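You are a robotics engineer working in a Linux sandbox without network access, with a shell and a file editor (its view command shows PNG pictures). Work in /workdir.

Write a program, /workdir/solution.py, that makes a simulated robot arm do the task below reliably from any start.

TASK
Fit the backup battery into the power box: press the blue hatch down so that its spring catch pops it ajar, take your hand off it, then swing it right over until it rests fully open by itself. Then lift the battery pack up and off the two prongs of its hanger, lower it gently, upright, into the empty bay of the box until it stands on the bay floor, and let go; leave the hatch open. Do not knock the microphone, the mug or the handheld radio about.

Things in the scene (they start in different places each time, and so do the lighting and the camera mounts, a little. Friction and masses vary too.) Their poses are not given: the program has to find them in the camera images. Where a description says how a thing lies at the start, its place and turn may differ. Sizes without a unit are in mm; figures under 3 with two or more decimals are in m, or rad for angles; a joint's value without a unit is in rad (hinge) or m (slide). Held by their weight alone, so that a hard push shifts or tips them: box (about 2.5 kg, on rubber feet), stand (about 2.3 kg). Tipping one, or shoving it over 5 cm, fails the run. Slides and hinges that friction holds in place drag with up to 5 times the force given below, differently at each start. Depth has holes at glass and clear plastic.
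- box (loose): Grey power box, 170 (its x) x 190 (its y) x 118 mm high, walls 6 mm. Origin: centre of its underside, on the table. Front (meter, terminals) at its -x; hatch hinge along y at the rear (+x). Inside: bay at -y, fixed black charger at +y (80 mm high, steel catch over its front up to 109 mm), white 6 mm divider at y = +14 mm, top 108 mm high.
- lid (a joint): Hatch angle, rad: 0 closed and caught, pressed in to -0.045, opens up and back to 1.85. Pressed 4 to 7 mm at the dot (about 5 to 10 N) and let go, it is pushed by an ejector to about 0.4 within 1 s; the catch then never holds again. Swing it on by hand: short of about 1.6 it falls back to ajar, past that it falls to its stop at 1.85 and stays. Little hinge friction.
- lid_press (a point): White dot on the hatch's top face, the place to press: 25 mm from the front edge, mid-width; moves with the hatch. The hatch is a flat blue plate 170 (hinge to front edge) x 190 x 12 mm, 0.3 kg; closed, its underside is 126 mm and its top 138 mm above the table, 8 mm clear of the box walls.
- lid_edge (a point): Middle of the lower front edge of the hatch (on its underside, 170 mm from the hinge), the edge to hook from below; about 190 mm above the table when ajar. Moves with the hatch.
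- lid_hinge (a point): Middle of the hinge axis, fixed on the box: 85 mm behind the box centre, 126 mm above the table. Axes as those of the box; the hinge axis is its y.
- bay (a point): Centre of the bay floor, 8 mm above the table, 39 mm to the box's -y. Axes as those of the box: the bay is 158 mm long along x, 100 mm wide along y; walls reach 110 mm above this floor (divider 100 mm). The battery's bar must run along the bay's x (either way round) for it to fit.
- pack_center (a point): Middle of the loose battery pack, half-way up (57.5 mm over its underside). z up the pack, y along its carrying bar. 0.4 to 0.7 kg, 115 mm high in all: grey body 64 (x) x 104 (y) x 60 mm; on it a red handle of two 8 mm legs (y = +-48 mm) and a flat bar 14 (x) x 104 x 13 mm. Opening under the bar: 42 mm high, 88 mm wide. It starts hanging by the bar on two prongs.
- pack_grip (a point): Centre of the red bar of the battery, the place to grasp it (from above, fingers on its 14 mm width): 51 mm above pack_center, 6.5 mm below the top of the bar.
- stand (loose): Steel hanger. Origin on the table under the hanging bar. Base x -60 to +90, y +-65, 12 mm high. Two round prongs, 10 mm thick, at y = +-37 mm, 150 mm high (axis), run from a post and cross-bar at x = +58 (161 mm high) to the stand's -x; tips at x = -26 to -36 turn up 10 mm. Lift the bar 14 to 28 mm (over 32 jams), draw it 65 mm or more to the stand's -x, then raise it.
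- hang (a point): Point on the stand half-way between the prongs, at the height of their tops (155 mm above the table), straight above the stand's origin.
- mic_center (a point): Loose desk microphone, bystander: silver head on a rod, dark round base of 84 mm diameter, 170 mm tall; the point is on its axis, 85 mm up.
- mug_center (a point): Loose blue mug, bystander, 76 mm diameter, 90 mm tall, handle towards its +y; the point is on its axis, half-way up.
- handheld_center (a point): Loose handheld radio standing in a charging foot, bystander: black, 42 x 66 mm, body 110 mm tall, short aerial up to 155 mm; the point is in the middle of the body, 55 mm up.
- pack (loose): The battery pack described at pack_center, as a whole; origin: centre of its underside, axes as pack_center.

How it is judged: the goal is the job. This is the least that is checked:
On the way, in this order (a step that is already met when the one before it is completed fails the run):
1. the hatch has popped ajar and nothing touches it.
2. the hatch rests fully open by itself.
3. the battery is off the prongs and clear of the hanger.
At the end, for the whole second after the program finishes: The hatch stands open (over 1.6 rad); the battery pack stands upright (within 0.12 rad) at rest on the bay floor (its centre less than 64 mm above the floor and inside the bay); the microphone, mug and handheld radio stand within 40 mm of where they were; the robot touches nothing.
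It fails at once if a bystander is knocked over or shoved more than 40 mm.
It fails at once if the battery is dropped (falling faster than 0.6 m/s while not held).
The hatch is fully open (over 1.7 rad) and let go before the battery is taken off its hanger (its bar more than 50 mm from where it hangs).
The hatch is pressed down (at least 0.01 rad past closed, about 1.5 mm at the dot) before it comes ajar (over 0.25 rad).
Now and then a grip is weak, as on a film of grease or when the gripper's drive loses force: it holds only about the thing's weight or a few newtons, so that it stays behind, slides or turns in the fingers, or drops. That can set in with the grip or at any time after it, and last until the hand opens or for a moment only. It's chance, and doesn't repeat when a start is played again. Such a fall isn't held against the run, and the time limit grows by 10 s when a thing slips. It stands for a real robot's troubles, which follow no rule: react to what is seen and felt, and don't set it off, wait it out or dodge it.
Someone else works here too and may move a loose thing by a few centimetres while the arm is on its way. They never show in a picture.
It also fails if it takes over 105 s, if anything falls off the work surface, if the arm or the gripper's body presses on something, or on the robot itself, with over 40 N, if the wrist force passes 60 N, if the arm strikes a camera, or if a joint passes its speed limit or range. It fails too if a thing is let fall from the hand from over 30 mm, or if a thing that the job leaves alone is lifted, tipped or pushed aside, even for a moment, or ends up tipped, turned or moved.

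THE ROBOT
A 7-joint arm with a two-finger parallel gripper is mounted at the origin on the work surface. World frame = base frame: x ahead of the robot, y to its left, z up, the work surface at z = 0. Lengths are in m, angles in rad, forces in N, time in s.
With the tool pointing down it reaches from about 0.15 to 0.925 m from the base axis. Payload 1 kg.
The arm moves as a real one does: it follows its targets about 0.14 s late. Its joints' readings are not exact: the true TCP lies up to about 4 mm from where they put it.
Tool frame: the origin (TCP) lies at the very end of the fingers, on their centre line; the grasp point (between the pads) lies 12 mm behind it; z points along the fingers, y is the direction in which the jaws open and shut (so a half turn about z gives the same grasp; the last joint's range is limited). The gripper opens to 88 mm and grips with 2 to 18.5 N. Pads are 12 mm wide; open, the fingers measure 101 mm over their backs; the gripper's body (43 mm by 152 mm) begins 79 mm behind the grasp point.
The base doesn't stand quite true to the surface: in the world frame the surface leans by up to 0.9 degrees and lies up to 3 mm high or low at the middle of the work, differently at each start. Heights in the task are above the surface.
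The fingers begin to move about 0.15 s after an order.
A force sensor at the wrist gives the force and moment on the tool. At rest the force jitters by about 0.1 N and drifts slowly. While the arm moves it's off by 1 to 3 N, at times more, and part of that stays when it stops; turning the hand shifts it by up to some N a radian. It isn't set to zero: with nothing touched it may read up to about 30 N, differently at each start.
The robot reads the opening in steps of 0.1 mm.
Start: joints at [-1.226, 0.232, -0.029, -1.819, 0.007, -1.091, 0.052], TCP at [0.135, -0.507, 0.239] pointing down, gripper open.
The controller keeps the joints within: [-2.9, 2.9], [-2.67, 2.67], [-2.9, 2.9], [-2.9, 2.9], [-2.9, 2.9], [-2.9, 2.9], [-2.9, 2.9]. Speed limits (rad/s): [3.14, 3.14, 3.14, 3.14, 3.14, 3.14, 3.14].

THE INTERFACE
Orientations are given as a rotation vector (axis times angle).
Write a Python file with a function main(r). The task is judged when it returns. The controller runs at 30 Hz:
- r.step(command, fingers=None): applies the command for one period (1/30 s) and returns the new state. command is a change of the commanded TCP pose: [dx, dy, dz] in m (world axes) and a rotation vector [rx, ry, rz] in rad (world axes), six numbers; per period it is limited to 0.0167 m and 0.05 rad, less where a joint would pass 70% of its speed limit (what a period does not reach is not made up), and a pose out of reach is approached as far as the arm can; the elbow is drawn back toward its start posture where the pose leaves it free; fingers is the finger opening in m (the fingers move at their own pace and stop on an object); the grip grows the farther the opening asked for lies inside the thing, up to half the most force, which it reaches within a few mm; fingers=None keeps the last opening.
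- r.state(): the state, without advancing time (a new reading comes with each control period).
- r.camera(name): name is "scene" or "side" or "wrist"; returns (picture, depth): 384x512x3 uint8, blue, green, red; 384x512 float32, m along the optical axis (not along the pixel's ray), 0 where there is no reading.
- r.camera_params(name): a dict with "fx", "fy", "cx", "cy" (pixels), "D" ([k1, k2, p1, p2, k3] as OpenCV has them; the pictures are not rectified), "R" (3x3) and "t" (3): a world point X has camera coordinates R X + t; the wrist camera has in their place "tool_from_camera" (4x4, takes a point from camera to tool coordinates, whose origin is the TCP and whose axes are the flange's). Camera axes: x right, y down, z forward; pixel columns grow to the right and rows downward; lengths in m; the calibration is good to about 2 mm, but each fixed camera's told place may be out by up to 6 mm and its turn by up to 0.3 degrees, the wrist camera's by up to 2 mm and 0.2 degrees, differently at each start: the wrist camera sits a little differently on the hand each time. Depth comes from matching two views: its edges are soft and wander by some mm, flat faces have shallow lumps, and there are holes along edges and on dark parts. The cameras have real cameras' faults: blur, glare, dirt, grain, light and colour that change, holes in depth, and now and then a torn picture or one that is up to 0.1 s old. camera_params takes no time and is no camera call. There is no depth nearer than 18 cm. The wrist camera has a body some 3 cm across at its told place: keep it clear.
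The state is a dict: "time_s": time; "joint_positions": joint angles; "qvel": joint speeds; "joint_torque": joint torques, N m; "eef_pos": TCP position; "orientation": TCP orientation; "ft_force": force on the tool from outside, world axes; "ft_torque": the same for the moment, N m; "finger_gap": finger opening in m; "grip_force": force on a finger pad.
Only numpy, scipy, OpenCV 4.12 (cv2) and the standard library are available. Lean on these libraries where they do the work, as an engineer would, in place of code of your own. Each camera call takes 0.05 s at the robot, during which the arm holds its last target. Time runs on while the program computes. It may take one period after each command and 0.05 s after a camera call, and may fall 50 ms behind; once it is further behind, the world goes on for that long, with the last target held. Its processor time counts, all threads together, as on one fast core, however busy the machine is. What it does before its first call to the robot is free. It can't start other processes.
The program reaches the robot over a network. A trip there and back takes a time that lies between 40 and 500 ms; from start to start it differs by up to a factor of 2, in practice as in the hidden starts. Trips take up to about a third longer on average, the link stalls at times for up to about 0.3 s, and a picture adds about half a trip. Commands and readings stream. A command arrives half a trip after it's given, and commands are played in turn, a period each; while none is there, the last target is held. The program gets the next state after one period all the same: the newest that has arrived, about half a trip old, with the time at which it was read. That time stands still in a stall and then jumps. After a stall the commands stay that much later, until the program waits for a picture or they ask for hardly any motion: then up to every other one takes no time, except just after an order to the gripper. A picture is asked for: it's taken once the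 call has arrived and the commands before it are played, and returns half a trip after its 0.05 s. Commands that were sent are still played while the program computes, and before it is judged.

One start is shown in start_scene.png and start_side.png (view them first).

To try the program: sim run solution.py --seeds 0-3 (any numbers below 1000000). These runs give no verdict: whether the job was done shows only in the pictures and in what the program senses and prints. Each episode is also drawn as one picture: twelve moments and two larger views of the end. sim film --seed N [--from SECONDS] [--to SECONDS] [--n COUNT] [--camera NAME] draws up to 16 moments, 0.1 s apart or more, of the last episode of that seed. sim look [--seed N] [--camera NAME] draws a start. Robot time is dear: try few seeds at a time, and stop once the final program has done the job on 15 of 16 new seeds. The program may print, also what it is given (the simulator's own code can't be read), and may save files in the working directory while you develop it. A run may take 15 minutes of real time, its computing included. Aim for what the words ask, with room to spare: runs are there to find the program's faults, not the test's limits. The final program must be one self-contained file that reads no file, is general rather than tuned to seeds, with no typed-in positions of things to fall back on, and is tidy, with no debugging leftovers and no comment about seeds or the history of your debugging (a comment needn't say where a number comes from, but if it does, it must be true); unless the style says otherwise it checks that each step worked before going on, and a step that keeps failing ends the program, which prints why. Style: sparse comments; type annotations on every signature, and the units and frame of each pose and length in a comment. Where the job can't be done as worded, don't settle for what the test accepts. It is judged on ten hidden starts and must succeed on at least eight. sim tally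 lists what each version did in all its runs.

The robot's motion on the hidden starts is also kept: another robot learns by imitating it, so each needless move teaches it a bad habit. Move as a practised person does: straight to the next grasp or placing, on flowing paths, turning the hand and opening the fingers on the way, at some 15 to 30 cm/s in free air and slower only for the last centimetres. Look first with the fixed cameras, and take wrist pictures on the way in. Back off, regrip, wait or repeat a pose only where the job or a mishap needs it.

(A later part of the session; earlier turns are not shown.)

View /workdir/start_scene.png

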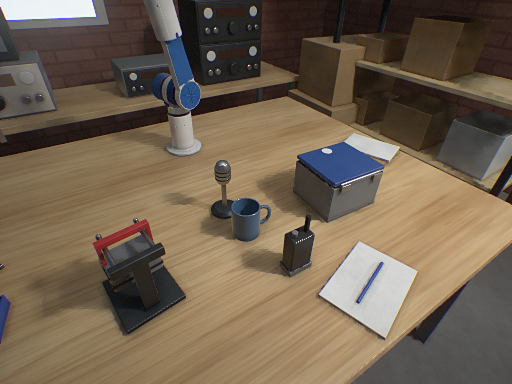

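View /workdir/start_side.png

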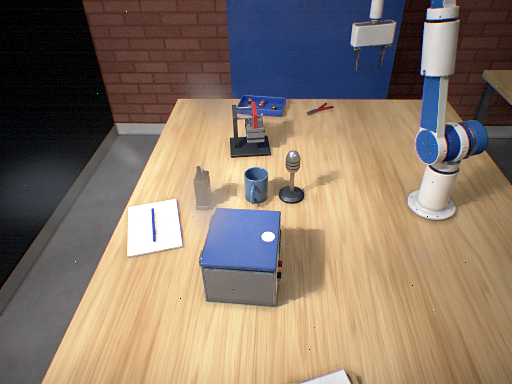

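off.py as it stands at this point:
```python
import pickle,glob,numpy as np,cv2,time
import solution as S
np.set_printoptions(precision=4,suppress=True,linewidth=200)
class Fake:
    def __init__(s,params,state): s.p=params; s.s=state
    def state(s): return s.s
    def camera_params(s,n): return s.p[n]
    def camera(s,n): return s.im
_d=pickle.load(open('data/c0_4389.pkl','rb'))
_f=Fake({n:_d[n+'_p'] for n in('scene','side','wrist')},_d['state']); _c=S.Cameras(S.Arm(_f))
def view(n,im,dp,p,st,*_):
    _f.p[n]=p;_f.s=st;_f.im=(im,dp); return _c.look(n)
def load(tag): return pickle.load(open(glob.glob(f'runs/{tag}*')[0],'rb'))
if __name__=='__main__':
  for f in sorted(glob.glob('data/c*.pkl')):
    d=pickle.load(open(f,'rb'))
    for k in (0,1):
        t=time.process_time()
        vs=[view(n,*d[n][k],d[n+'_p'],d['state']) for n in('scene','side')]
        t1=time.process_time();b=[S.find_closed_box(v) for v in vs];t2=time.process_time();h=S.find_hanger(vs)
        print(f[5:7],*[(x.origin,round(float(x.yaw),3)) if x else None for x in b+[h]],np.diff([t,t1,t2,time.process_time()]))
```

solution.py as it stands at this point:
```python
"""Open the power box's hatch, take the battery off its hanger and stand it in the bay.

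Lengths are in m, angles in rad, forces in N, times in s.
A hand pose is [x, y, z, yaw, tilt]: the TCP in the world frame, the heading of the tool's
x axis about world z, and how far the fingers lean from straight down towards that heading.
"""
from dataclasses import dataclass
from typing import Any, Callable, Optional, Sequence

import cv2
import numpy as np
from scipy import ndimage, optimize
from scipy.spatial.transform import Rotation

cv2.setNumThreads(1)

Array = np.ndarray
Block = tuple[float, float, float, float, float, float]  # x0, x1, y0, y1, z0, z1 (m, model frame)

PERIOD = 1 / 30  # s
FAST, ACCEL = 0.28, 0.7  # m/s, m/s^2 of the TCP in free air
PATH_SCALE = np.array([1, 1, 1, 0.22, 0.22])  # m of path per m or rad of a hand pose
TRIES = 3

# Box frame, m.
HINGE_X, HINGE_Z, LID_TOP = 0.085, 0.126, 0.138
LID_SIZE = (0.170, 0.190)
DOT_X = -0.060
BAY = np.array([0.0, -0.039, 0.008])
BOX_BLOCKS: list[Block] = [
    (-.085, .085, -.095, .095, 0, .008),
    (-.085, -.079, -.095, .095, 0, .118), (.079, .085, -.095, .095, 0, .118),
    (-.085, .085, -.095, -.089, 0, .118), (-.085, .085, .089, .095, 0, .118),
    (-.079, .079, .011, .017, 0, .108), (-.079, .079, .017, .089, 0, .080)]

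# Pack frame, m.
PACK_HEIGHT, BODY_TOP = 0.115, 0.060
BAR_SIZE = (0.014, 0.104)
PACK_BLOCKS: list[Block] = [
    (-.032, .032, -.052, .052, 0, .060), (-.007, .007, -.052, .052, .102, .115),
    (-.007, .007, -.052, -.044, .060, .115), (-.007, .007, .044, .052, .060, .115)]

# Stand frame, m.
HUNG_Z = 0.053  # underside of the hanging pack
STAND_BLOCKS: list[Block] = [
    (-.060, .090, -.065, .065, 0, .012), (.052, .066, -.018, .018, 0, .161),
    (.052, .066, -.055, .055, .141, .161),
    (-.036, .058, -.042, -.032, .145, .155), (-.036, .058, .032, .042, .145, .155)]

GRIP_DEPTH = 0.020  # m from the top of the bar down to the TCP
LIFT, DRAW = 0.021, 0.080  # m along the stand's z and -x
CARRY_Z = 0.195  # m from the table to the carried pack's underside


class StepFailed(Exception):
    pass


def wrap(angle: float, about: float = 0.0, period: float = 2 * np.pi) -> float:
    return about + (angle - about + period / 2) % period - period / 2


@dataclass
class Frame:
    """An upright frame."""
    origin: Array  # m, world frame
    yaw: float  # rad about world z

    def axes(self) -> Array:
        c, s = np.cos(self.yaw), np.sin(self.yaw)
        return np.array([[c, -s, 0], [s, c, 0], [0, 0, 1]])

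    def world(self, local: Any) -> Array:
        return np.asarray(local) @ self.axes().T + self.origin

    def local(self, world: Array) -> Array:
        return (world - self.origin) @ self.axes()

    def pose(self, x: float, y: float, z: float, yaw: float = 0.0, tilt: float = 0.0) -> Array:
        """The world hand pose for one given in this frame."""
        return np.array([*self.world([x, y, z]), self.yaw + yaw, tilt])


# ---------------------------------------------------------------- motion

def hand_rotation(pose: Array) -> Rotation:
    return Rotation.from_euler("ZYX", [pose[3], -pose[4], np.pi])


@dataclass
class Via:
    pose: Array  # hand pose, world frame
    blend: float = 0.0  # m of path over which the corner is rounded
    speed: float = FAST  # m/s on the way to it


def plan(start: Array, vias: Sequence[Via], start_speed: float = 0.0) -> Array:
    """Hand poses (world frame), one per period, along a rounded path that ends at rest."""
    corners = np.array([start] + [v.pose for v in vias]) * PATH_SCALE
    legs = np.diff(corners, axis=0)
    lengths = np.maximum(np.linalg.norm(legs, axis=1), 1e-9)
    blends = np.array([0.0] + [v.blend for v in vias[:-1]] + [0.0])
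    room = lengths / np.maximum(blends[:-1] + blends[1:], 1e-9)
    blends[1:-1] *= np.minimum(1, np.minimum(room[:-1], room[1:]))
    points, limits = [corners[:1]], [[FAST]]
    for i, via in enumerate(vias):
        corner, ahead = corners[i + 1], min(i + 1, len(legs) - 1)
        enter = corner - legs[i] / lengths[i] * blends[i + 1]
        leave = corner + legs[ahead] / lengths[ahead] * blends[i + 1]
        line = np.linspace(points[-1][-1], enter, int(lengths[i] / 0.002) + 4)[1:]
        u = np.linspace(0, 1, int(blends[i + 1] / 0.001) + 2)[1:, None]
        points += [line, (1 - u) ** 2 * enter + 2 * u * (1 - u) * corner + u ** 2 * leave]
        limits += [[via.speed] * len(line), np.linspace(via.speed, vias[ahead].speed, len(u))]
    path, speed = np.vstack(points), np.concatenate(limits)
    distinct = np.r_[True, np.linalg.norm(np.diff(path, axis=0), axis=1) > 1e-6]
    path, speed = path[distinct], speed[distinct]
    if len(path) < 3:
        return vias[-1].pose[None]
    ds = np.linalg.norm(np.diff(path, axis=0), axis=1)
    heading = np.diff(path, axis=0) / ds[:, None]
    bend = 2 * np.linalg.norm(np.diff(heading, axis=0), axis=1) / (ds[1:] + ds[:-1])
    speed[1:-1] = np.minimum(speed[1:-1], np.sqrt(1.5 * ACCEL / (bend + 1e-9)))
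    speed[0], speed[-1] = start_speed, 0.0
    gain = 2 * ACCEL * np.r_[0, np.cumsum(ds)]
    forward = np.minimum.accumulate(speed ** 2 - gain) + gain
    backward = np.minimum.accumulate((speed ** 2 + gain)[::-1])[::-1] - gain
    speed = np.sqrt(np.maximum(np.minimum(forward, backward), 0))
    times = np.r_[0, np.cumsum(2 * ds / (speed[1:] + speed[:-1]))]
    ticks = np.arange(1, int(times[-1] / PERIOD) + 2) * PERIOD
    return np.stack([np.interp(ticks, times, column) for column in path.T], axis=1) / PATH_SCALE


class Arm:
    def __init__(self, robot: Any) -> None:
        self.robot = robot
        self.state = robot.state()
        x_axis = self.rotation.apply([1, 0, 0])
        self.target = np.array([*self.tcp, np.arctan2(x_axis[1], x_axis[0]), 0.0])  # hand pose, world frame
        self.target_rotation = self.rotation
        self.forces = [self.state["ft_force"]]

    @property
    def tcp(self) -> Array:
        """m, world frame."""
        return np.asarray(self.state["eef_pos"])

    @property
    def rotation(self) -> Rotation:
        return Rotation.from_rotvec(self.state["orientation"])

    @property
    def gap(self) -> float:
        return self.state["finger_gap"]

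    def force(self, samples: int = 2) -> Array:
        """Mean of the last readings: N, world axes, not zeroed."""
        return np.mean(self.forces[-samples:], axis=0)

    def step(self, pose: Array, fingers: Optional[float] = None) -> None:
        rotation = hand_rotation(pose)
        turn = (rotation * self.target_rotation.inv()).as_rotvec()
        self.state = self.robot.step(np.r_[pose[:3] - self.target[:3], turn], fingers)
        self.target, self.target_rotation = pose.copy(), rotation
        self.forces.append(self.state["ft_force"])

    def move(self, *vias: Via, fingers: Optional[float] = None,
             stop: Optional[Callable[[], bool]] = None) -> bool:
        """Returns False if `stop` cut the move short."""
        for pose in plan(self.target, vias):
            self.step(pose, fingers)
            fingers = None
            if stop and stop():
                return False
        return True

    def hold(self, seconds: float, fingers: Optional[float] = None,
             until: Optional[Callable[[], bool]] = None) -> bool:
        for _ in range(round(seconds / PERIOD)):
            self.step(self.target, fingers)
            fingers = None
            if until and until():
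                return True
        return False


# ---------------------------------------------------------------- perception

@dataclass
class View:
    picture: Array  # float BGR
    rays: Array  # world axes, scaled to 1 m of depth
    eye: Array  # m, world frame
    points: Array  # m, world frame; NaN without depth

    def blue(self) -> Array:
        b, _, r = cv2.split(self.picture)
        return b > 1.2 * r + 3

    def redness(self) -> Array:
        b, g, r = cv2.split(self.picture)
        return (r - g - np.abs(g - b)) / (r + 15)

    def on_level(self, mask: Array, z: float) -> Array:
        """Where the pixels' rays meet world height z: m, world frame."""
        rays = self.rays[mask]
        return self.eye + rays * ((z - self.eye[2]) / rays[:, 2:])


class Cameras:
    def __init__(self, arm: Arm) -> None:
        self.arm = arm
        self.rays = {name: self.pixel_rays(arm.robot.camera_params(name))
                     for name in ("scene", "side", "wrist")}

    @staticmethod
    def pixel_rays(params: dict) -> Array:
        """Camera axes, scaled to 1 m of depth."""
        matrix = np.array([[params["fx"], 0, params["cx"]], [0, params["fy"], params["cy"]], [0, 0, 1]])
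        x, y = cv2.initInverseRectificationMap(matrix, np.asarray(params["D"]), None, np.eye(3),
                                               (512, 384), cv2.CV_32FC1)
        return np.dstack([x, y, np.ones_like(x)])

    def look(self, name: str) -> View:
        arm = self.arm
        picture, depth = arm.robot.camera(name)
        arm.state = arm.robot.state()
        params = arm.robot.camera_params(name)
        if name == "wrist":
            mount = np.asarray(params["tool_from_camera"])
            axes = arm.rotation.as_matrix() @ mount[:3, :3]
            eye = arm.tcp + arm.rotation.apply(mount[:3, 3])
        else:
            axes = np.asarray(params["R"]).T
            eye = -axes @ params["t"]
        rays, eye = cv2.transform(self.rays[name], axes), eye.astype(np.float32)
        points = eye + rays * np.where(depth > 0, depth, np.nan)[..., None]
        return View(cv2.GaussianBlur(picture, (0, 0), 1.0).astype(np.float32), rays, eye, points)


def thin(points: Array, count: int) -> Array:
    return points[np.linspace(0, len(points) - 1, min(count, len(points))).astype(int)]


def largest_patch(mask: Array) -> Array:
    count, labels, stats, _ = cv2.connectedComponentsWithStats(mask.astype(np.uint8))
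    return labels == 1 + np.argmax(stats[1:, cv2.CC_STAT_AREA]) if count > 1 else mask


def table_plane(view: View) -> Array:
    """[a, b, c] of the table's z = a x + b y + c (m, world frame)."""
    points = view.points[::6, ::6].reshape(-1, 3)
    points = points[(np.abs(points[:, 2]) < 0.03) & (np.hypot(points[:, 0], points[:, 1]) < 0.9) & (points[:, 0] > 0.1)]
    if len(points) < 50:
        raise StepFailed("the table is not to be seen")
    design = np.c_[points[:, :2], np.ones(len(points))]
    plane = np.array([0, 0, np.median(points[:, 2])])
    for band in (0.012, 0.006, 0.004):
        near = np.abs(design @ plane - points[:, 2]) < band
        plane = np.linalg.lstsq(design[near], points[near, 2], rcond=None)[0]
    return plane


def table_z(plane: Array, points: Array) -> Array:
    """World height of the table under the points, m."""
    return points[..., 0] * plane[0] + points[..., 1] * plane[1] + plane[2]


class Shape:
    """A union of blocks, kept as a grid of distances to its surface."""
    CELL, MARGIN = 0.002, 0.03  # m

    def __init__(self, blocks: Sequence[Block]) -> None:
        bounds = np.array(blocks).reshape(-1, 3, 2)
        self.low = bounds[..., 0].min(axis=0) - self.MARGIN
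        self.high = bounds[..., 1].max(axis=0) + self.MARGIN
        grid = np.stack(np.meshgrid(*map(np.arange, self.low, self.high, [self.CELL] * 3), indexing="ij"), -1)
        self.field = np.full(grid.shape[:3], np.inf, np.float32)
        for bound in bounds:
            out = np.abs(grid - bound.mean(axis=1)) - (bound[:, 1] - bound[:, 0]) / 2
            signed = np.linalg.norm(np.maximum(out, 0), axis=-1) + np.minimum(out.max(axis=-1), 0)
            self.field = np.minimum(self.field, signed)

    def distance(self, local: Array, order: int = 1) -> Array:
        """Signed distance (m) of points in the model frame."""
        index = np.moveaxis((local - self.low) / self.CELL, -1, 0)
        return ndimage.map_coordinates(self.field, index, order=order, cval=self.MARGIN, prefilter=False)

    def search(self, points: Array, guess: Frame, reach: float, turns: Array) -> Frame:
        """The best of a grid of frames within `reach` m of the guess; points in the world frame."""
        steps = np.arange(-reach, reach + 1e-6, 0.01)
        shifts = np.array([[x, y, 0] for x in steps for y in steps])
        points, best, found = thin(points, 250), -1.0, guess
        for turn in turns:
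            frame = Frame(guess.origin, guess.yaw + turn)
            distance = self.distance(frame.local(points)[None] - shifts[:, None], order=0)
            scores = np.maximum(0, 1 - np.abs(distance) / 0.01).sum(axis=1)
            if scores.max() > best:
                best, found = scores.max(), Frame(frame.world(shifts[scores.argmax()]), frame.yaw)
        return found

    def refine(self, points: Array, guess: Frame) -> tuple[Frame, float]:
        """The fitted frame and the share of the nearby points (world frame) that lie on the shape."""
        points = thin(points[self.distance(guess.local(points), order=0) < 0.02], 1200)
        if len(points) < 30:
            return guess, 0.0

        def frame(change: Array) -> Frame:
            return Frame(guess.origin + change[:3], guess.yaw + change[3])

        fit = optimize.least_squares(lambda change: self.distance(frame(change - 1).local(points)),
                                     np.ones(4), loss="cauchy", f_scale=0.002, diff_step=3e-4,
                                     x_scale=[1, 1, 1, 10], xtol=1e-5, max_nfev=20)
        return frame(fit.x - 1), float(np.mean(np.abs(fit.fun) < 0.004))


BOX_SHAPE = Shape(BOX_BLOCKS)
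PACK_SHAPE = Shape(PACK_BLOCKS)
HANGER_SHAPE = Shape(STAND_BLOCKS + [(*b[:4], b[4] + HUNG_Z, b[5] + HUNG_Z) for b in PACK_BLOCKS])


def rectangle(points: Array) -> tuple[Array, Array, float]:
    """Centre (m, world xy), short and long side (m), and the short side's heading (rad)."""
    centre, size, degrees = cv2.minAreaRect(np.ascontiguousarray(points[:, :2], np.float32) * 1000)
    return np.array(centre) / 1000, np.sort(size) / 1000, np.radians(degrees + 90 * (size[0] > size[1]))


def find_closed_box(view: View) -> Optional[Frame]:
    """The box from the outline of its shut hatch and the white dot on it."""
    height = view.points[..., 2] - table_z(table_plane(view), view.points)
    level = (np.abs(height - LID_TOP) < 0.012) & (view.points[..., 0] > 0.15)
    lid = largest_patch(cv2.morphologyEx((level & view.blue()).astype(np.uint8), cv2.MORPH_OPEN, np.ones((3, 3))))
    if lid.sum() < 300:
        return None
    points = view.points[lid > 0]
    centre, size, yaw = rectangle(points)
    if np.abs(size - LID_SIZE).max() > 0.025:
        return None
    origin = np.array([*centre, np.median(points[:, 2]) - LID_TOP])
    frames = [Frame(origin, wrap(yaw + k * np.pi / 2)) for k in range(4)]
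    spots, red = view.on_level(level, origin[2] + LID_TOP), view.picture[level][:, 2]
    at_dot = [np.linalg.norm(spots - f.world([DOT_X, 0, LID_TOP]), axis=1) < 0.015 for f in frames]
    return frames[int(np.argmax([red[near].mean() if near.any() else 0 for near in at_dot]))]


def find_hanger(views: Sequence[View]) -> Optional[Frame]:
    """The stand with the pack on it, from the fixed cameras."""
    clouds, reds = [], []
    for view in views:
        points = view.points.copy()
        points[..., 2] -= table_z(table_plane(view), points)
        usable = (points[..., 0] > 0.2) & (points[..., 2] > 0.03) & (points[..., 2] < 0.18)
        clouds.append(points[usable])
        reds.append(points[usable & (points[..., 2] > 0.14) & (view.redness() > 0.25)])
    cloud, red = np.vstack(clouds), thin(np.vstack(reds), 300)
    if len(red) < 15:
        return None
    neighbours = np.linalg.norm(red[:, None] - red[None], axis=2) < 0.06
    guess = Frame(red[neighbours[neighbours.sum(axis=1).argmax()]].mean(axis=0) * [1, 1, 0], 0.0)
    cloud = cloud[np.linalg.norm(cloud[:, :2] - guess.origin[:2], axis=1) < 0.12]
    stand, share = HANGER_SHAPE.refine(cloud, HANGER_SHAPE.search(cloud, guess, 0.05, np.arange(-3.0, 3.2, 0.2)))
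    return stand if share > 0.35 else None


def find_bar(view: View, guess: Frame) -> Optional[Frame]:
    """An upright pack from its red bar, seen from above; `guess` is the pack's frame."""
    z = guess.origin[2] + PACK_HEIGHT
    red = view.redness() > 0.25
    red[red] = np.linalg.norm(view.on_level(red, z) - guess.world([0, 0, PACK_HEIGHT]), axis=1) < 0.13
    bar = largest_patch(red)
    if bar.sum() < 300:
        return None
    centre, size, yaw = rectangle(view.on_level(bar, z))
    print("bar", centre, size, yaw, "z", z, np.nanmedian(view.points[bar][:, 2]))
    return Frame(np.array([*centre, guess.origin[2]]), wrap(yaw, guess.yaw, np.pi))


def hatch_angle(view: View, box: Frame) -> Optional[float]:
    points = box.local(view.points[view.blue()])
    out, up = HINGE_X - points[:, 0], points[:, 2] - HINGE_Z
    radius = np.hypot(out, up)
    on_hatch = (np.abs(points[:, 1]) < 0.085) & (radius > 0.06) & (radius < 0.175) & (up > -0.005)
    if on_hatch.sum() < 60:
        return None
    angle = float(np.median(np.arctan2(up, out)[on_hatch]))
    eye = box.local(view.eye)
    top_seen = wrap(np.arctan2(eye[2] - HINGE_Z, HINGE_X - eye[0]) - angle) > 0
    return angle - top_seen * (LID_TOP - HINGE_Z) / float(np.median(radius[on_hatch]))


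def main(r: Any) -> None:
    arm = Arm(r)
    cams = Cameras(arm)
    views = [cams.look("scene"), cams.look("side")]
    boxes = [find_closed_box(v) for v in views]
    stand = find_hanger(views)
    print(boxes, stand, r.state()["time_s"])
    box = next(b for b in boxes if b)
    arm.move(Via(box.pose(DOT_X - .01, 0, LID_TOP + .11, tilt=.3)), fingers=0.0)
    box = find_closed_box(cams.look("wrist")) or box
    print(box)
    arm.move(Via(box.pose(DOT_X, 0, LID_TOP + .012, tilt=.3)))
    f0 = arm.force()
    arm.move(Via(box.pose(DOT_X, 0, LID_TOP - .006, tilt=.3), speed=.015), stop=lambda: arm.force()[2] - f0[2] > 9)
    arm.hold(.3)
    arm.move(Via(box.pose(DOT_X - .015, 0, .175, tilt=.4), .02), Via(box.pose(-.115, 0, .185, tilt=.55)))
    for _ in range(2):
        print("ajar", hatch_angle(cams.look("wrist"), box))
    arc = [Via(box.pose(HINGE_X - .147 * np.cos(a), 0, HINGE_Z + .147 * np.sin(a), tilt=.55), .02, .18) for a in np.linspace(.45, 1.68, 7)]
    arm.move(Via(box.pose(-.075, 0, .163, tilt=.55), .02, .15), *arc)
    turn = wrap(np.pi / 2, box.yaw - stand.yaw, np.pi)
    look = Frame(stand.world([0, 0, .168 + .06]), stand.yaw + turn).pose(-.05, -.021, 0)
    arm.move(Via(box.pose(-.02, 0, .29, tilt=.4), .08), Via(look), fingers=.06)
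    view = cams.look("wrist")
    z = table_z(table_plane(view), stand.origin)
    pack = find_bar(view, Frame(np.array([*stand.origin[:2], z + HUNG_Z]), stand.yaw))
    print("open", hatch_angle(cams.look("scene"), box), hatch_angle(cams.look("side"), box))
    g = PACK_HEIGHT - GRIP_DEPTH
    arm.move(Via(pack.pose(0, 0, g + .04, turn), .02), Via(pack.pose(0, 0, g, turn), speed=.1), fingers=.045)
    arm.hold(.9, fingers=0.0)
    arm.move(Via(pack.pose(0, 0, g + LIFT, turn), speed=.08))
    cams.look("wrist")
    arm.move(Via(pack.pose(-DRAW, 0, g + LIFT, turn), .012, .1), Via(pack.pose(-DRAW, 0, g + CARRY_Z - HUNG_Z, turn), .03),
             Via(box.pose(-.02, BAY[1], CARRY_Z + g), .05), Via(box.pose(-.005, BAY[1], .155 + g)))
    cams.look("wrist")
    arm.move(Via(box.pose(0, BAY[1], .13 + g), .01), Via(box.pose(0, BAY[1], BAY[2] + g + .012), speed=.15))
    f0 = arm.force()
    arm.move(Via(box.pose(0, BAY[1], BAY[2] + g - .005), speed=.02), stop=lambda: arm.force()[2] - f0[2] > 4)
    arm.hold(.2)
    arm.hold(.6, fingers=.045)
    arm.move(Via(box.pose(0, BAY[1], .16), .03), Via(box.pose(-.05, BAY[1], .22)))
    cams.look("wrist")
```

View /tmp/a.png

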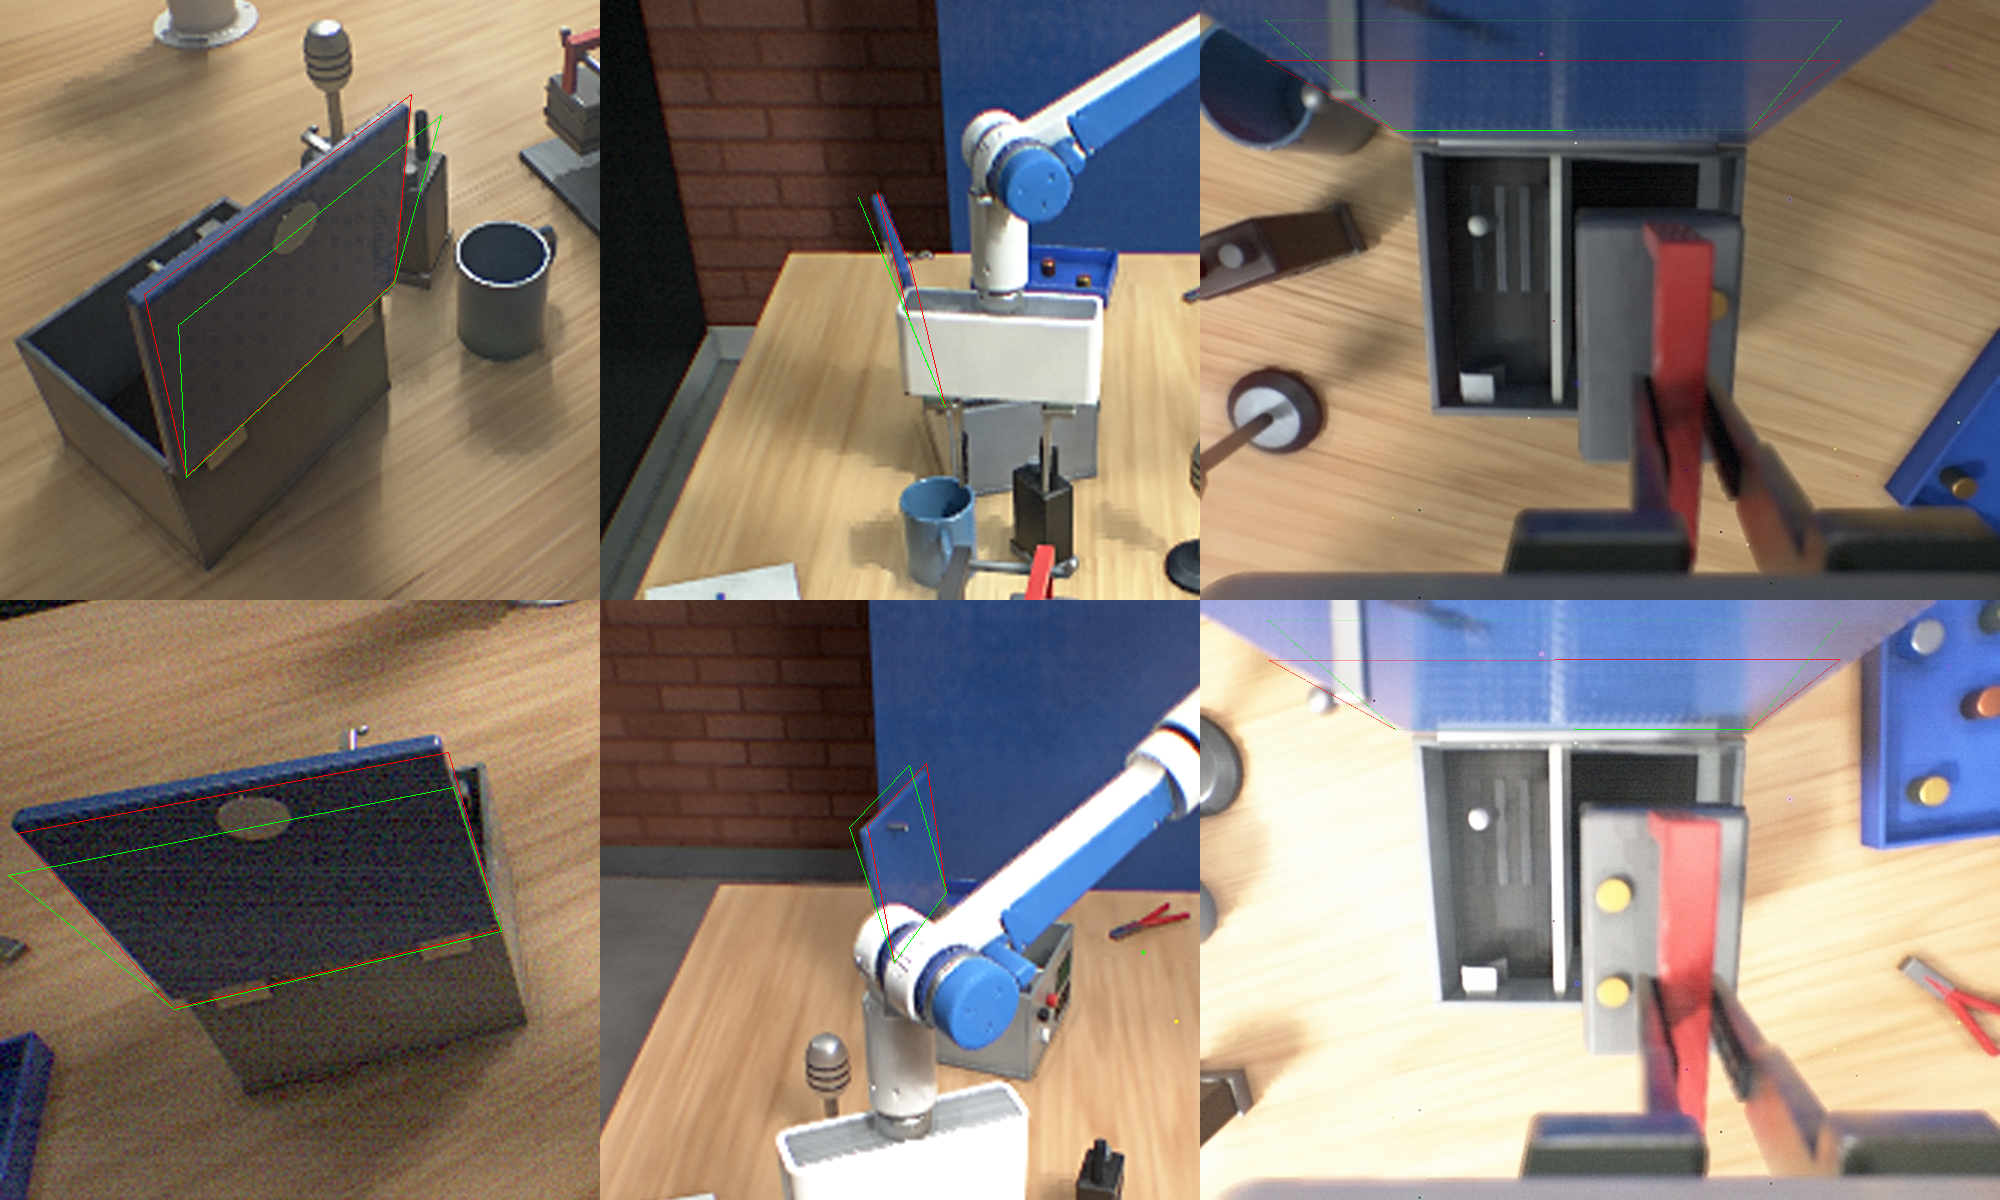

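```bash
cd /workdir; cat > edit.py <<'E'
s=open('solution.py').read()
def rep(a,b):
    global s
    assert s.count(a)==1,a
    s=s.replace(a,b)
rep('''GRIP_DEPTH = 0.020  # m from the top of the bar down to the TCP
LIFT, DRAW = 0.021, 0.080  # m along the stand's z and -x
CARRY_Z = 0.195  # m from the table to the carried pack's underside


class StepFailed(Exception):
    pass
''','''PRESS_TILT, HOOK_TILT = 0.30, 0.55  # rad
PRESS_DEPTH = 0.006  # m at the dot
SWING_END = 1.825  # rad: just short of the stop, as friction can hold the hatch where it is left
GRIP_Z = 0.096  # m, the TCP in the pack frame
JAWS_OPEN = 0.050  # m
LIFT, DRAW = 0.021, 0.080  # m along the stand's z and -x
CARRY_Z = 0.195  # m from the table to the carried pack's underside


class StepFailed(Exception):
    """Ends the program."""


class PackLost(Exception):
    """The pack is not where it should be and has to be picked up again."""
''')
rep('''    return np.stack([np.interp(ticks, times, column) for column in path.T], axis=1) / PATH_SCALE
''','''    poses = np.stack([np.interp(ticks, times, column) for column in path.T], axis=1) / PATH_SCALE
    return ndimage.uniform_filter1d(np.vstack([start, poses, poses[[-1, -1]]]), 5, axis=0, mode="nearest")
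''')
rep("def plan(start: Array, vias: Sequence[Via], start_speed: float = 0.0) -> Array:","def plan(start: Array, vias: Sequence[Via]) -> Array:")
rep("speed[0], speed[-1] = start_speed, 0.0","speed[[0, -1]] = 0.0")
rep('''            if until and until():
                return True
        return False
''','''            if until and until():
                return True
        return False

    def touch_down(self, vias: Sequence[Via], touch: Array, push: float, felt: float) -> bool:
        """Go by `vias` to `push` m past the contact expected at `touch` (hand pose, world frame).

        Contact is a rise of `felt` N. Returns False if there is none, or one much too early.
        """
        at_rest = free = self.force()[2]
        contact_z: Optional[float] = None

        def lowered(by: float) -> Array:
            return touch - [0, 0, by, 0, 0]

        def feel() -> bool:
            nonlocal free, contact_z
            if self.tcp[2] > touch[2] + 0.005:
                free = np.median(self.forces[-7:], axis=0)[2]
                return self.force()[2] - at_rest > 8
            if contact_z is None and self.force()[2] - free > felt:
                contact_z = self.tcp[2]
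            return contact_z is not None

        self.move(*vias, Via(lowered(-0.010), speed=0.16), Via(lowered(push), speed=0.025), stop=feel)
        for _ in range(75):
            if feel():
                break
            z = max(self.target[2] - 0.0005, self.tcp[2] - 0.005, touch[2] - push - 0.012)
            self.step(lowered(touch[2] - min(z, self.target[2])))
        if contact_z is None:
            return False
        self.move(Via(lowered(touch[2] - contact_z + push), speed=0.03))
        return True
''')
rep('''        picture, depth = arm.robot.camera(name)
''','''        if name == "wrist":
            arm.hold(2 * PERIOD)  # the arm lags, and the picture can be older than the pose read with it
        picture, depth = arm.robot.camera(name)
''')
rep('''        return View(cv2''','''        return View(cv2''')
rep('''    def blue(self) -> Array:''','''    def cloud(self) -> Array:
        """A quarter of the points with depth: m, world frame."""
        points = self.points[::2, ::2].reshape(-1, 3)
        return points[np.isfinite(points[:, 2])]

    def blue(self) -> Array:''')
rep('''    def on_level(self''','''    def heights(self) -> Array:
        """m above the table, per pixel."""
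        return self.points[..., 2] - table_z(table_plane(self), self.points)

    def on_level(self''')
s=s[:s.index('    def search(self')]
s+='''    def search(self, points: Array, guess: Frame, turns: Array) -> Frame:
        """The best of a grid of frames within 5 cm of the guess; points in m, world frame."""
        steps = np.linspace(-0.05, 0.05, 11)
        points, best, found = thin(points, 300), -1.0, guess
        for turn in turns:
            frame = Frame(guess.origin, guess.yaw + turn)
            shifted = frame.local(points) - steps[:, None, None] * [1, 1, 0]
            cells = np.clip(np.rint((shifted - self.low) / self.CELL), 0, np.array(self.field.shape) - 1).astype(int)
            distance = self.field[cells[:, None, :, 0], cells[None, :, :, 1], cells[0, :, 2]]
            scores = np.maximum(0, 1 - np.abs(distance) / 0.01).sum(axis=2)
            if scores.max() > best:
                i, j = np.unravel_index(scores.argmax(), scores.shape)
                best, found = scores.max(), Frame(frame.world([steps[i], steps[j], 0]), frame.yaw)
        return found

    def fit(self, points: Array, guess: Frame, turns: Array) -> Optional[Frame]:
        """The shape's frame near the guess, if the points (m, world frame) bear it out."""
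        guess = self.search(points, guess, turns)
        points = thin(points[self.distance(guess.local(points), order=0) < 0.02], 1000)
        if len(points) < 100:
            return None

        def frame(values: Array) -> Frame:
            return Frame(guess.origin + values[:3] - 1, guess.yaw + values[3] - 1)

        # The unknowns start at 1 because diff_step is relative.
        result = optimize.least_squares(lambda values: self.distance(frame(values).local(points)),
                                        np.ones(4), loss="cauchy", f_scale=0.002, diff_step=3e-4,
                                        x_scale=[1, 1, 1, 10], xtol=1e-5, max_nfev=20)
        return frame(result.x) if np.mean(np.abs(result.fun) < 0.004) > 0.4 else None


BOX_SHAPE = Shape(BOX_BLOCKS)
STAND_SHAPE = Shape(STAND_BLOCKS)
HANGER_SHAPE = Shape(STAND_BLOCKS + [(*b[:4], b[4] + HUNG_Z, b[5] + HUNG_Z) for b in PACK_BLOCKS])


def rectangle(points: Array) -> tuple[Array, Array, float]:
    """Centre (m, world xy), short and long side (m), and the short side's heading (rad)."""
    centre, size, degrees = cv2.minAreaRect(np.ascontiguousarray(points[:, :2], np.float32) * 1000)
    return np.array(centre) / 1000, np.sort(size) / 1000, np.radians(degrees + 90 * (size[0] > size[1]))


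def find_closed_box(view: View) -> Optional[Frame]:
    """The box from the outline of its shut hatch and the white dot on it."""
    level = (np.abs(view.heights() - LID_TOP) < 0.012) & (view.points[..., 0] > 0.15)
    lid = largest_patch(level & view.blue())
    if lid.sum() < 300:
        return None
    points = view.points[lid]
    centre, size, yaw = rectangle(points)
    if np.abs(size - LID_SIZE).max() > 0.025:
        return None
    origin = np.array([*centre, np.median(points[:, 2]) - LID_TOP])
    frames = [Frame(origin, wrap(yaw + k * np.pi / 2)) for k in range(4)]
    spots, red = view.on_level(level, origin[2] + LID_TOP), view.picture[level][:, 2]
    at_dot = [np.linalg.norm(spots - f.world([DOT_X, 0, LID_TOP]), axis=1) < 0.015 for f in frames]
    return frames[int(np.argmax([red[near].mean() if near.any() else 0 for near in at_dot]))]


def find_open_box(view: View, guess: Frame) -> Optional[Frame]:
    """The box from its walls and insides."""
    cloud = view.cloud()
    local = guess.local(cloud)
    near = (np.abs(local[:, :2]).max(axis=1) < 0.15) & (local[:, 2] > 0.03) & (local[:, 2] < 0.122)
    box = BOX_SHAPE.fit(cloud[near], guess, np.linspace(-0.32, 0.32, 9))
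    return Frame(np.array([*box.origin[:2], guess.origin[2]]), box.yaw) if box else None


def hatch_angle(view: View, box: Frame) -> Optional[float]:
    """rad, from the slope of the largest face above the box."""
    x, y, z = box.local(view.cloud()).T
    side_on = np.c_[HINGE_X - x, z - HINGE_Z][(np.abs(y) < 0.07) & (z > HINGE_Z) & (x < 0.18)]
    side_on = side_on[np.abs(np.linalg.norm(side_on, axis=1) - 0.095) < 0.07]
    if len(side_on) < 40:
        return None
    line = cv2.fitLine(thin(side_on, 400).astype(np.float32) * 1000, cv2.DIST_WELSCH, 4, 0.01, 0.001).ravel()
    if np.mean(np.abs((side_on - line[2:] / 1000) @ [-line[1], line[0]]) < 0.006) < 0.6:
        return None
    return wrap(float(np.arctan2(line[1], line[0])), 1.0, np.pi)


def red_spot(views: Sequence[View], lowest: float) -> Optional[Array]:
    """Middle (m, world frame) of the strongest red between `lowest` and 0.18 m above the table."""
    found = []
    for view in views:
        heights, redness = view.heights(), view.redness()
        red = (redness > 0.25) & (heights > lowest) & (heights < 0.18) & (view.points[..., 0] > 0.2)
        found.append(np.c_[view.points[red], redness[red] * view.picture[red][:, 2]])
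    red = thin(np.vstack(found), 300)
    if len(red) < 15:
        return None
    weights = (np.linalg.norm(red[:, None, :3] - red[None, :, :3], axis=2) < 0.06) * red[:, 3]
    return np.average(red[:, :3], axis=0, weights=weights[weights.sum(axis=1).argmax()])


def find_hanger(views: Sequence[View]) -> Optional[Frame]:
    """The stand with the pack on it, from the fixed cameras."""
    spot = red_spot(views, 0.14)
    if spot is None:
        return None
    clouds = []
    for view in views:
        cloud = view.points[np.abs(view.points[..., :2] - spot[:2].astype(np.float32)).max(axis=2) < 0.11]
        cloud[:, 2] -= table_z(table_plane(view), cloud)
        clouds.append(cloud[(cloud[:, 2] > 0.03) & (cloud[:, 2] < 0.18)])
    return HANGER_SHAPE.fit(np.vstack(clouds), Frame(spot * [1, 1, 0], 0.0), np.arange(-3.0, 3.2, 0.2))


def find_pack(view: View, near: Array) -> Optional[Frame]:
    """A pack within 0.2 m of `near` (m, world frame) from its red bar, seen from above."""
    red = view.redness() > 0.25
    seeds = largest_patch(red & (view.points[..., 2] > 0.07) & (view.points[..., 2] < 0.21))
    if seeds.sum() < 200:
        return None
    top = float(np.median(view.points[seeds][:, 2]))
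    close = cv2.dilate(seeds.astype(np.uint8), np.ones((13, 13))) > 0
    bar = largest_patch(red & close & ~(view.points[..., 2] < top - 0.012))
    centre, size, yaw = rectangle(view.on_level(bar, top))
    if size[0] > 0.03 or abs(size[1] - BAR_LENGTH) > 0.012 or np.linalg.norm(centre - near[:2]) > 0.2:
        return None
    return Frame(np.array([*centre, top - PACK_HEIGHT]), yaw)


def sag_in_hand(view: View, arm: Arm) -> Optional[float]:
    """How far the held pack's body hangs lower than it was gripped: m along the fingers."""
    x, y, z = arm.rotation.inv().apply(view.cloud() - arm.tcp).T
    sag = z[(np.abs(x) < 0.045) & (np.abs(y) < 0.03)] - (GRIP_Z - BODY_TOP)
    sag = sag[np.abs(sag - 0.01) < 0.025]
    return float(np.median(sag)) if len(sag) > 40 else None


# ---------------------------------------------------------------- the job

def hook_pose(box: Frame, angle: float) -> Array:
    """The hand pose (world frame) at which the shut fingers bear the hatch at `angle`."""
    overlap, half_finger = 0.025, 0.006  # m
    lean = min(angle, np.pi / 2 - HOOK_TILT)
    edge = LID_SIZE[0] * np.exp(1j * angle)
    clear = half_finger * np.exp(1j * (angle - np.pi / 2 if angle > lean else -HOOK_TILT))
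    tip = edge - overlap * np.exp(1j * max(angle, np.pi / 2 - HOOK_TILT)) + clear
    return box.pose(HINGE_X - tip.real, 0, HINGE_Z + tip.imag, tilt=HOOK_TILT)


def past_hatch(box: Frame, near: Array, far: Array) -> list[Via]:
    """A via that keeps the way between two hand poses (world frame) in front of the open hatch."""
    a, b = box.local(near[:3]), box.local(far[:3])
    if abs(b[1]) < 0.17:
        return []
    share = (np.copysign(0.15, b[1]) - a[1]) / (b[1] - a[1])
    pose = near + share * (far - near)
    pose[:3] -= box.axes()[:, 0] * max(0.0, box.local(pose[:3])[0] - 0.005)
    return [Via(pose, 0.07)]


class Job:
    def __init__(self, robot: Any) -> None:
        self.arm = Arm(robot)
        self.cameras = Cameras(self.arm)
        self.box, self.stand = self.survey()

    def survey(self) -> tuple[Frame, Frame]:
        box = stand = None
        for _ in range(TRIES):
            views = [self.cameras.look("scene"), self.cameras.look("side")]
            box = box or find_closed_box(views[0]) or find_closed_box(views[1])
            stand = stand or find_hanger(views)
            if box and stand:
                return box, stand
        raise StepFailed("the hanger was not found" if box else "the box was not found")

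    def follow_box(self, view: View) -> bool:
        """Take over the box's pose from the view if it has been moved."""
        box = find_open_box(view, self.box)
        if box and (np.linalg.norm(box.origin - self.box.origin) > 0.006 or abs(box.yaw - self.box.yaw) > 0.05):
            self.box = box
        return box is not None

    def pop_hatch(self) -> float:
        """Returns the angle at which the hatch stands ajar."""
        arm = self.arm
        for _ in range(TRIES + 1):
            arm.move(Via(self.box.pose(DOT_X - 0.015, 0, LID_TOP + 0.11, tilt=PRESS_TILT)), fingers=0.0)
            box = find_closed_box(self.cameras.look("wrist"))
            if box is None:
                self.box = (find_closed_box(self.cameras.look("scene"))
                            or find_closed_box(self.cameras.look("side")) or self.box)
                continue
            self.box = box
            dot = box.pose(DOT_X, 0, LID_TOP + 0.001, tilt=PRESS_TILT)
            if arm.touch_down([Via(dot + [0, 0, 0.035, 0, 0], 0.02)], dot, PRESS_DEPTH, felt=1.5):
                arm.hold(0.3, until=lambda: arm.tcp[2] < arm.target[2] + 0.0025)
            arm.move(Via(box.pose(DOT_X - 0.015, 0, 0.178, tilt=0.4), 0.02),
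                     Via(box.pose(-0.118, 0, 0.185, tilt=HOOK_TILT)))
            for _ in range(3):
                view = self.cameras.look("wrist")
                angle = hatch_angle(view, box)
                if angle is not None and angle > 0.28:
                    self.follow_box(view)
                    return angle
            print("The hatch has not popped.")
        raise StepFailed("the hatch could not be found and popped ajar")

    def swing_hatch(self, angle: float) -> None:
        arc = np.linspace(angle - 0.08, SWING_END, 16)
        speeds = np.interp(arc, [angle, angle + 0.3, SWING_END - 0.3, SWING_END], [0.08, 0.2, 0.2, 0.06])
        speeds[0] = 0.15
        self.arm.move(*[Via(hook_pose(self.box, a), 0.02, v) for a, v in zip(arc, speeds)])

    def hatch_is_open(self) -> bool:
        for name in ("scene", "side", "scene"):
            angle = hatch_angle(self.cameras.look(name), self.box)
            if angle is not None and angle > 1.74:
                return True
        return False

    def grip_frame(self, pack: Frame) -> Frame:
        """The pack's frame turned to the hand's heading: x along the bar, the nearer way to the box's x."""
        return Frame(pack.origin, wrap(pack.yaw + np.pi / 2, self.box.yaw, np.pi))

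    @staticmethod
    def hover_pose(grip: Frame) -> Array:
        """The hand pose (world frame) that has the wrist camera over the bar."""
        return grip.pose(-0.05, -0.021, PACK_HEIGHT + 0.06)

    def open_hatch(self) -> Frame:
        """Ends hovering over the hanger, and returns the grip frame expected there."""
        angle = self.pop_hatch()
        grip = self.grip_frame(Frame(self.stand.world([0, 0, HUNG_Z]), self.stand.yaw))
        hover = self.hover_pose(grip)
        for _ in range(TRIES):
            self.swing_hatch(angle)
            clear = self.box.pose(0.0, 0, 0.28, tilt=0.4)
            self.arm.move(Via(clear, 0.08), *past_hatch(self.box, clear, hover), Via(hover), fingers=JAWS_OPEN)
            if self.hatch_is_open():
                return grip
            print("The hatch is not fully open.")
            self.arm.move(Via(self.box.pose(-0.15, 0, 0.26, tilt=PRESS_TILT)), fingers=0.0)
            view = self.cameras.look("wrist")
            self.follow_box(view)
            angle = hatch_angle(view, self.box)
            if angle is None or angle < 0.25:
                raise StepFailed("the hatch is neither open nor ajar")
            angle = min(angle, 1.6)
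            if angle < 0.8:
                self.arm.move(Via(self.box.pose(-0.118, 0, 0.185, tilt=HOOK_TILT)))
        raise StepFailed("the hatch does not stay open")

    def sight_pack(self, grip: Frame) -> Frame:
        """The grip frame as the wrist camera finds it, from near the expected one."""
        for _ in range(TRIES + 1):
            view = self.cameras.look("wrist")
            pack = find_pack(view, grip.origin)
            if pack:
                grip = Frame(pack.origin, wrap(pack.yaw + np.pi / 2, grip.yaw, np.pi))
                if np.abs(grip.local(view.eye)[:2]).max() < 0.06:
                    self.follow_stand(view, pack)
                    return grip
            else:
                spot = red_spot([view], 0.07)
                if spot is None:
                    spot = red_spot([self.cameras.look("scene"), self.cameras.look("side")], 0.07)
                if spot is None:
                    continue
                grip = Frame(np.array([*spot[:2], max(spot[2] - PACK_HEIGHT, 0.0)]), grip.yaw)
            grip.yaw = wrap(grip.yaw, self.box.yaw, np.pi) if abs(grip.yaw - self.box.yaw) > 1.9 else grip.yaw
            hover = self.hover_pose(grip)
            hover[2] = max(hover[2], 0.21)
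            self.arm.move(Via(hover))
        raise StepFailed("the battery was not found handle up")

    def follow_stand(self, view: View, pack: Frame) -> None:
        """Update the stand's pose if the pack hangs on it."""
        if abs(pack.origin[2] - HUNG_Z) > 0.02 or np.linalg.norm((pack.origin - self.stand.origin)[:2]) > 0.12:
            return
        under_bar = Frame(pack.origin - [0, 0, HUNG_Z], wrap(pack.yaw, self.stand.yaw, np.pi))
        cloud = view.cloud()
        local = under_bar.local(cloud)
        steel = (np.abs(local[:, :2]).max(axis=1) < 0.12) & (local[:, 2] > 0.125) & (np.abs(local[:, 0]) > 0.012)
        stand = STAND_SHAPE.fit(cloud[steel], under_bar, np.linspace(-0.15, 0.15, 5)) or under_bar
        # The bar gives the sharper heading, unless it hangs askew.
        self.stand = Frame(stand.origin, under_bar.yaw if abs(stand.yaw - under_bar.yaw) < 0.05 else stand.yaw)

    def holding(self) -> bool:
        return 0.009 < self.arm.gap < 0.022

    def pick(self, grip: Frame) -> None:
        """Grip the bar and lift the pack by LIFT."""
        arm = self.arm
        at_rest = arm.force()
        if not arm.move(Via(grip.pose(0, 0, GRIP_Z + 0.045), 0.02), Via(grip.pose(0, 0, GRIP_Z), speed=0.1),
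                        fingers=JAWS_OPEN, stop=lambda: arm.force()[2] - at_rest[2] > 8):
            raise PackLost("the fingers met something on the way to the bar")
        for _ in range(TRIES):
            arm.hold(1.2, fingers=0.0, until=lambda: arm.gap < 0.009 or self.holding() and arm.state["grip_force"] > 8)
            if not self.holding():
                raise PackLost("the fingers missed the bar")
            if arm.state["grip_force"] > 7:
                arm.move(Via(grip.pose(0, 0, GRIP_Z + LIFT), speed=0.08))
                sag = sag_in_hand(self.cameras.look("wrist"), arm) or 0.0
                if self.holding() and sag < 0.005 and arm.state["grip_force"] > 7:
                    return
                arm.move(Via(grip.pose(0, 0, GRIP_Z + np.clip(sag if self.holding() else LIFT, 0, LIFT)), speed=0.08))
            print("The grip is weak: gripping again.")
            self.let_go()
            arm.move(Via(grip.pose(0, 0, GRIP_Z), speed=0.1))
        raise StepFailed("the grip on the bar keeps slipping")

    def let_go(self) -> None:
        if not self.arm.hold(1.5, fingers=JAWS_OPEN, until=lambda: self.arm.gap > 0.022):
            raise StepFailed("the fingers do not open")

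    def carry(self) -> None:
        """Draw the lifted pack clear of the hanger and bring it over the bay."""
        arm, box = self.arm, self.box
        pose, vias = arm.target.copy(), []
        x, y, _ = self.stand.local(pose[:3])
        if -DRAW < x < 0.05 and abs(y) < 0.1:
            pose[:3] -= self.stand.axes()[:, 0] * (DRAW + x)
            vias.append(Via(pose.copy(), 0.012, 0.09))
        pose[2] = box.origin[2] + CARRY_Z + GRIP_Z
        over = box.pose(-0.015, BAY[1], CARRY_Z + GRIP_Z)
        vias += [Via(pose, 0.05), *past_hatch(box, over, pose), Via(over, 0.045),
                 Via(box.pose(-0.012, BAY[1], 0.150 + GRIP_Z))]
        start, at_rest = arm.target.copy(), arm.force()

        def snagged() -> bool:
            on_prongs = bool(vias[0].speed < FAST) and arm.tcp[2] < start[2] + 0.01
            return on_prongs and np.linalg.norm((arm.force() - at_rest)[:2]) > 6

        if not arm.move(*vias, stop=lambda: not self.holding() or snagged()):
            if self.holding():
                arm.move(Via(start, 0.005, 0.1), Via(start - [0, 0, 0.01, 0, 0], speed=0.05))
                raise PackLost("the battery caught on the hanger")
            raise PackLost("the battery slipped from the fingers")

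    def place(self) -> None:
        arm = self.arm
        for _ in range(TRIES):
            view = self.cameras.look("wrist")
            if not self.holding():
                raise PackLost("the battery slipped from the fingers")
            if not self.follow_box(view):
                continue
            z = GRIP_Z + (sag_in_hand(view, arm) or 0.0)
            floor = self.box.pose(0, BAY[1], BAY[2] + z)
            above = self.box.pose(0, BAY[1], 0.135 + z)
            if arm.touch_down([Via(above, 0.01)], floor, 0.0005, felt=2.5) or not self.holding():
                self.let_go()
                return
            print("The battery has not reached the bay floor.")
            arm.move(Via(np.r_[arm.target[:2], above[2] + 0.015, arm.target[3:]]))
        raise StepFailed("the battery could not be lowered to the bay floor")

    def back_off(self) -> Frame:
        """Let go and rise to where the wrist camera sees what is below; returns a grip frame there."""
        arm = self.arm
        if self.holding():
            self.let_go()
        pose = arm.target.copy()
        pose[2] = max(min(pose[2], 0.15) + 0.075, pose[2])
        arm.move(Via(pose), fingers=JAWS_OPEN)
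        return Frame(pose[:3] * [1, 1, 0], pose[3])

    def in_bay(self, pack: Optional[Frame]) -> bool:
        if pack is None:
            return False
        offset = np.abs(self.box.local(pack.origin) - BAY)
        return bool(np.all(offset < [0.03, 0.021, 0.006]))

    def run(self) -> None:
        grip = self.open_hatch()
        for _ in range(TRIES + 1):
            try:
                grip = self.sight_pack(grip)
                if self.in_bay(grip):
                    break
                self.pick(grip)
                self.carry()
                self.place()
                grip = self.back_off()
                if self.in_bay(find_pack(self.cameras.look("wrist"), grip.origin)):
                    break
                print("The battery is not seen standing in the bay.")
            except PackLost as reason:
                print(f"Trying again: {reason}.")
                grip = self.back_off()
        else:
            raise StepFailed("the battery does not stay in the fingers or in the bay")
        if not self.hatch_is_open():
            raise StepFailed("the battery is in the bay, but the hatch is not seen open")


def main(r: Any) -> None:
    try:
        Job(r).run()
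        print("Done: the battery stands in the bay and the hatch is open.")
    except StepFailed as reason:
        print(f"Stopped: {reason}.")
'''
rep("BAR_SIZE = (0.014, 0.104)","BAR_LENGTH = 0.104")
rep('''    count, labels, stats, _ = cv2.connectedComponentsWithStats(mask.astype(np.uint8))
''','''    mask = cv2.morphologyEx(mask.astype(np.uint8), cv2.MORPH_OPEN, np.ones((3, 3)))
    count, labels, stats, _ = cv2.connectedComponentsWithStats(mask)
''')
rep("if count > 1 else mask","if count > 1 else mask > 0")
open('solution.py','w').write(s)
E
python3 edit.py; cat > t2.py <<'E'
from off import *
import off,sys
def fs(f): return None if f is None else f'{(f.origin*1000).round(1)} {f.yaw:.3f}'
def rel(f,b): return None if f is None else f'{(b.local(f.origin)*1000).round(1)} {f.yaw-b.yaw:.3f}'
if __name__=='__main__':
 for t in ('000','001'):
    d=load(t); P=d['pics']; box=S.find_closed_box(view(*P[2])); print(fs(box))
    for k in (3,4,9,10):
        v=view(*P[k]); t0=time.process_time()
        print(k,[rel(S.find_open_box(v,S.Frame(box.world([dx,dy,0]),box.yaw+da)),box) for dx,dy,da in((0,0,0),(.035,.01,.1),(-.02,-.03,-.15))],(time.process_time()-t0)/3)
    print([S.hatch_angle(view(*p),box) for p in P])
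    stand=S.find_hanger([view(*P[0]),view(*P[1])]); v=view(*P[5]); pack=S.find_pack(v,stand.origin); print(fs(stand),fs(pack))
    ub=S.Frame(pack.origin-[0,0,.053],S.wrap(pack.yaw,stand.yaw,np.pi)); c=v.cloud();l=ub.local(c)
    print('stand',rel(S.STAND_SHAPE.fit(c[(abs(l[:,:2]).max(1)<.12)&(l[:,2]>.125)&(abs(l[:,0])>.012)],ub,np.linspace(-.15,.15,5)),ub))
    for k in (8,9): v=view(*P[k]); print('sag',S.sag_in_hand(v,off._c.arm))
    print('final',rel(S.find_pack(view(*P[10]),box.origin),box))
 for a in np.arange(.27,1.9,.15): print(round(a,2),S.hook_pose(S.Frame(np.zeros(3),0),a))
E
python3 t2.py; python3 off.py | sed 's/array//g' | cut -c 80-
```

```text
[ 0.4653, -0.1437, -0.0005]), -0.19) [0.0145 0.0195 0.1121]
[ 0.465 , -0.1428,  0.    ]), -0.203) [0.0117 0.0169 0.0918]
) (([ 0.5483,  0.2025, -0.0008]), -0.057) [0.0115 0.0193 0.1159]
) (([ 0.5445,  0.2037, -0.0006]), -0.031) [0.0104 0.019  0.1167]
) (([0.4807, 0.1388, 0.0001]), -0.276) [0.01   0.0172 0.1141]
 (([0.4795, 0.1378, 0.0003]), -0.29) [0.0102 0.0176 0.1113]
82) (([ 0.5935,  0.3288, -0.0004]), 0.435) [0.0102 0.0177 0.1098]
82) (([ 0.5878,  0.327 , -0.0005]), 0.461) [0.0098 0.0172 0.109 ]
([ 0.5224, -0.1306,  0.0001]), 0.39) [0.0103 0.0175 0.0988]
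([ 0.5223, -0.132 , -0.0001]), 0.334) [0.01   0.0174 0.1042]
35) (([ 0.5517,  0.2113, -0.0004]), -0.592) [0.0104 0.0176 0.0896]
66) (([ 0.5518,  0.2109, -0.0004]), -0.585) [0.0099 0.0171 0.0893]
[ 0.4784, -0.2331, -0.0004]), -0.069) [0.0099 0.0174 0.096 ]
[ 0.4786, -0.2332, -0.0002]), -0.087) [0.01   0.0174 0.0969]
34) (([ 0.5456,  0.2355, -0.0009]), -0.237) [0.0102 0.0186 0.1197]
32) (([ 0.5465,  0.236 , -0.0009]), -0.209) [0.0099 0.018  0.1004]
Traceback (most recent call last):
  File "/workdir/t2.py", line 7, in <module>
    d=load(t); P=d['pics']; box=S.find_closed_box(view(*P[2])); print(fs(box))
                                                  ~~~~^^^^^^^
  File "/workdir/off.py", line 12, in view
    _f.p[n]=p;_f.s=st;_f.im=(im,dp); return _c.look(n)
                                            ~~~~~~~^^^
  File "/workdir/solution.py", line 275, in look
    arm.hold(2 * PERIOD)  # the arm lags, and the picture can be older than the pose read with it
    ~~~~~~~~^^^^^^^^^^^^
  File "/workdir/solution.py", line 188, in hold
    self.step(self.target, fingers)
    ~~~~~~~~~^^^^^^^^^^^^^^^^^^^^^^
  File "/workdir/solution.py", line 171, in step
    self.state = self.robot.step(np.r_[pose[:3] - self.target[:3], turn], fingers)
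                 ^^^^^^^^^^^^^^^
AttributeError: 'Fake' object has no attribute 'step'
```

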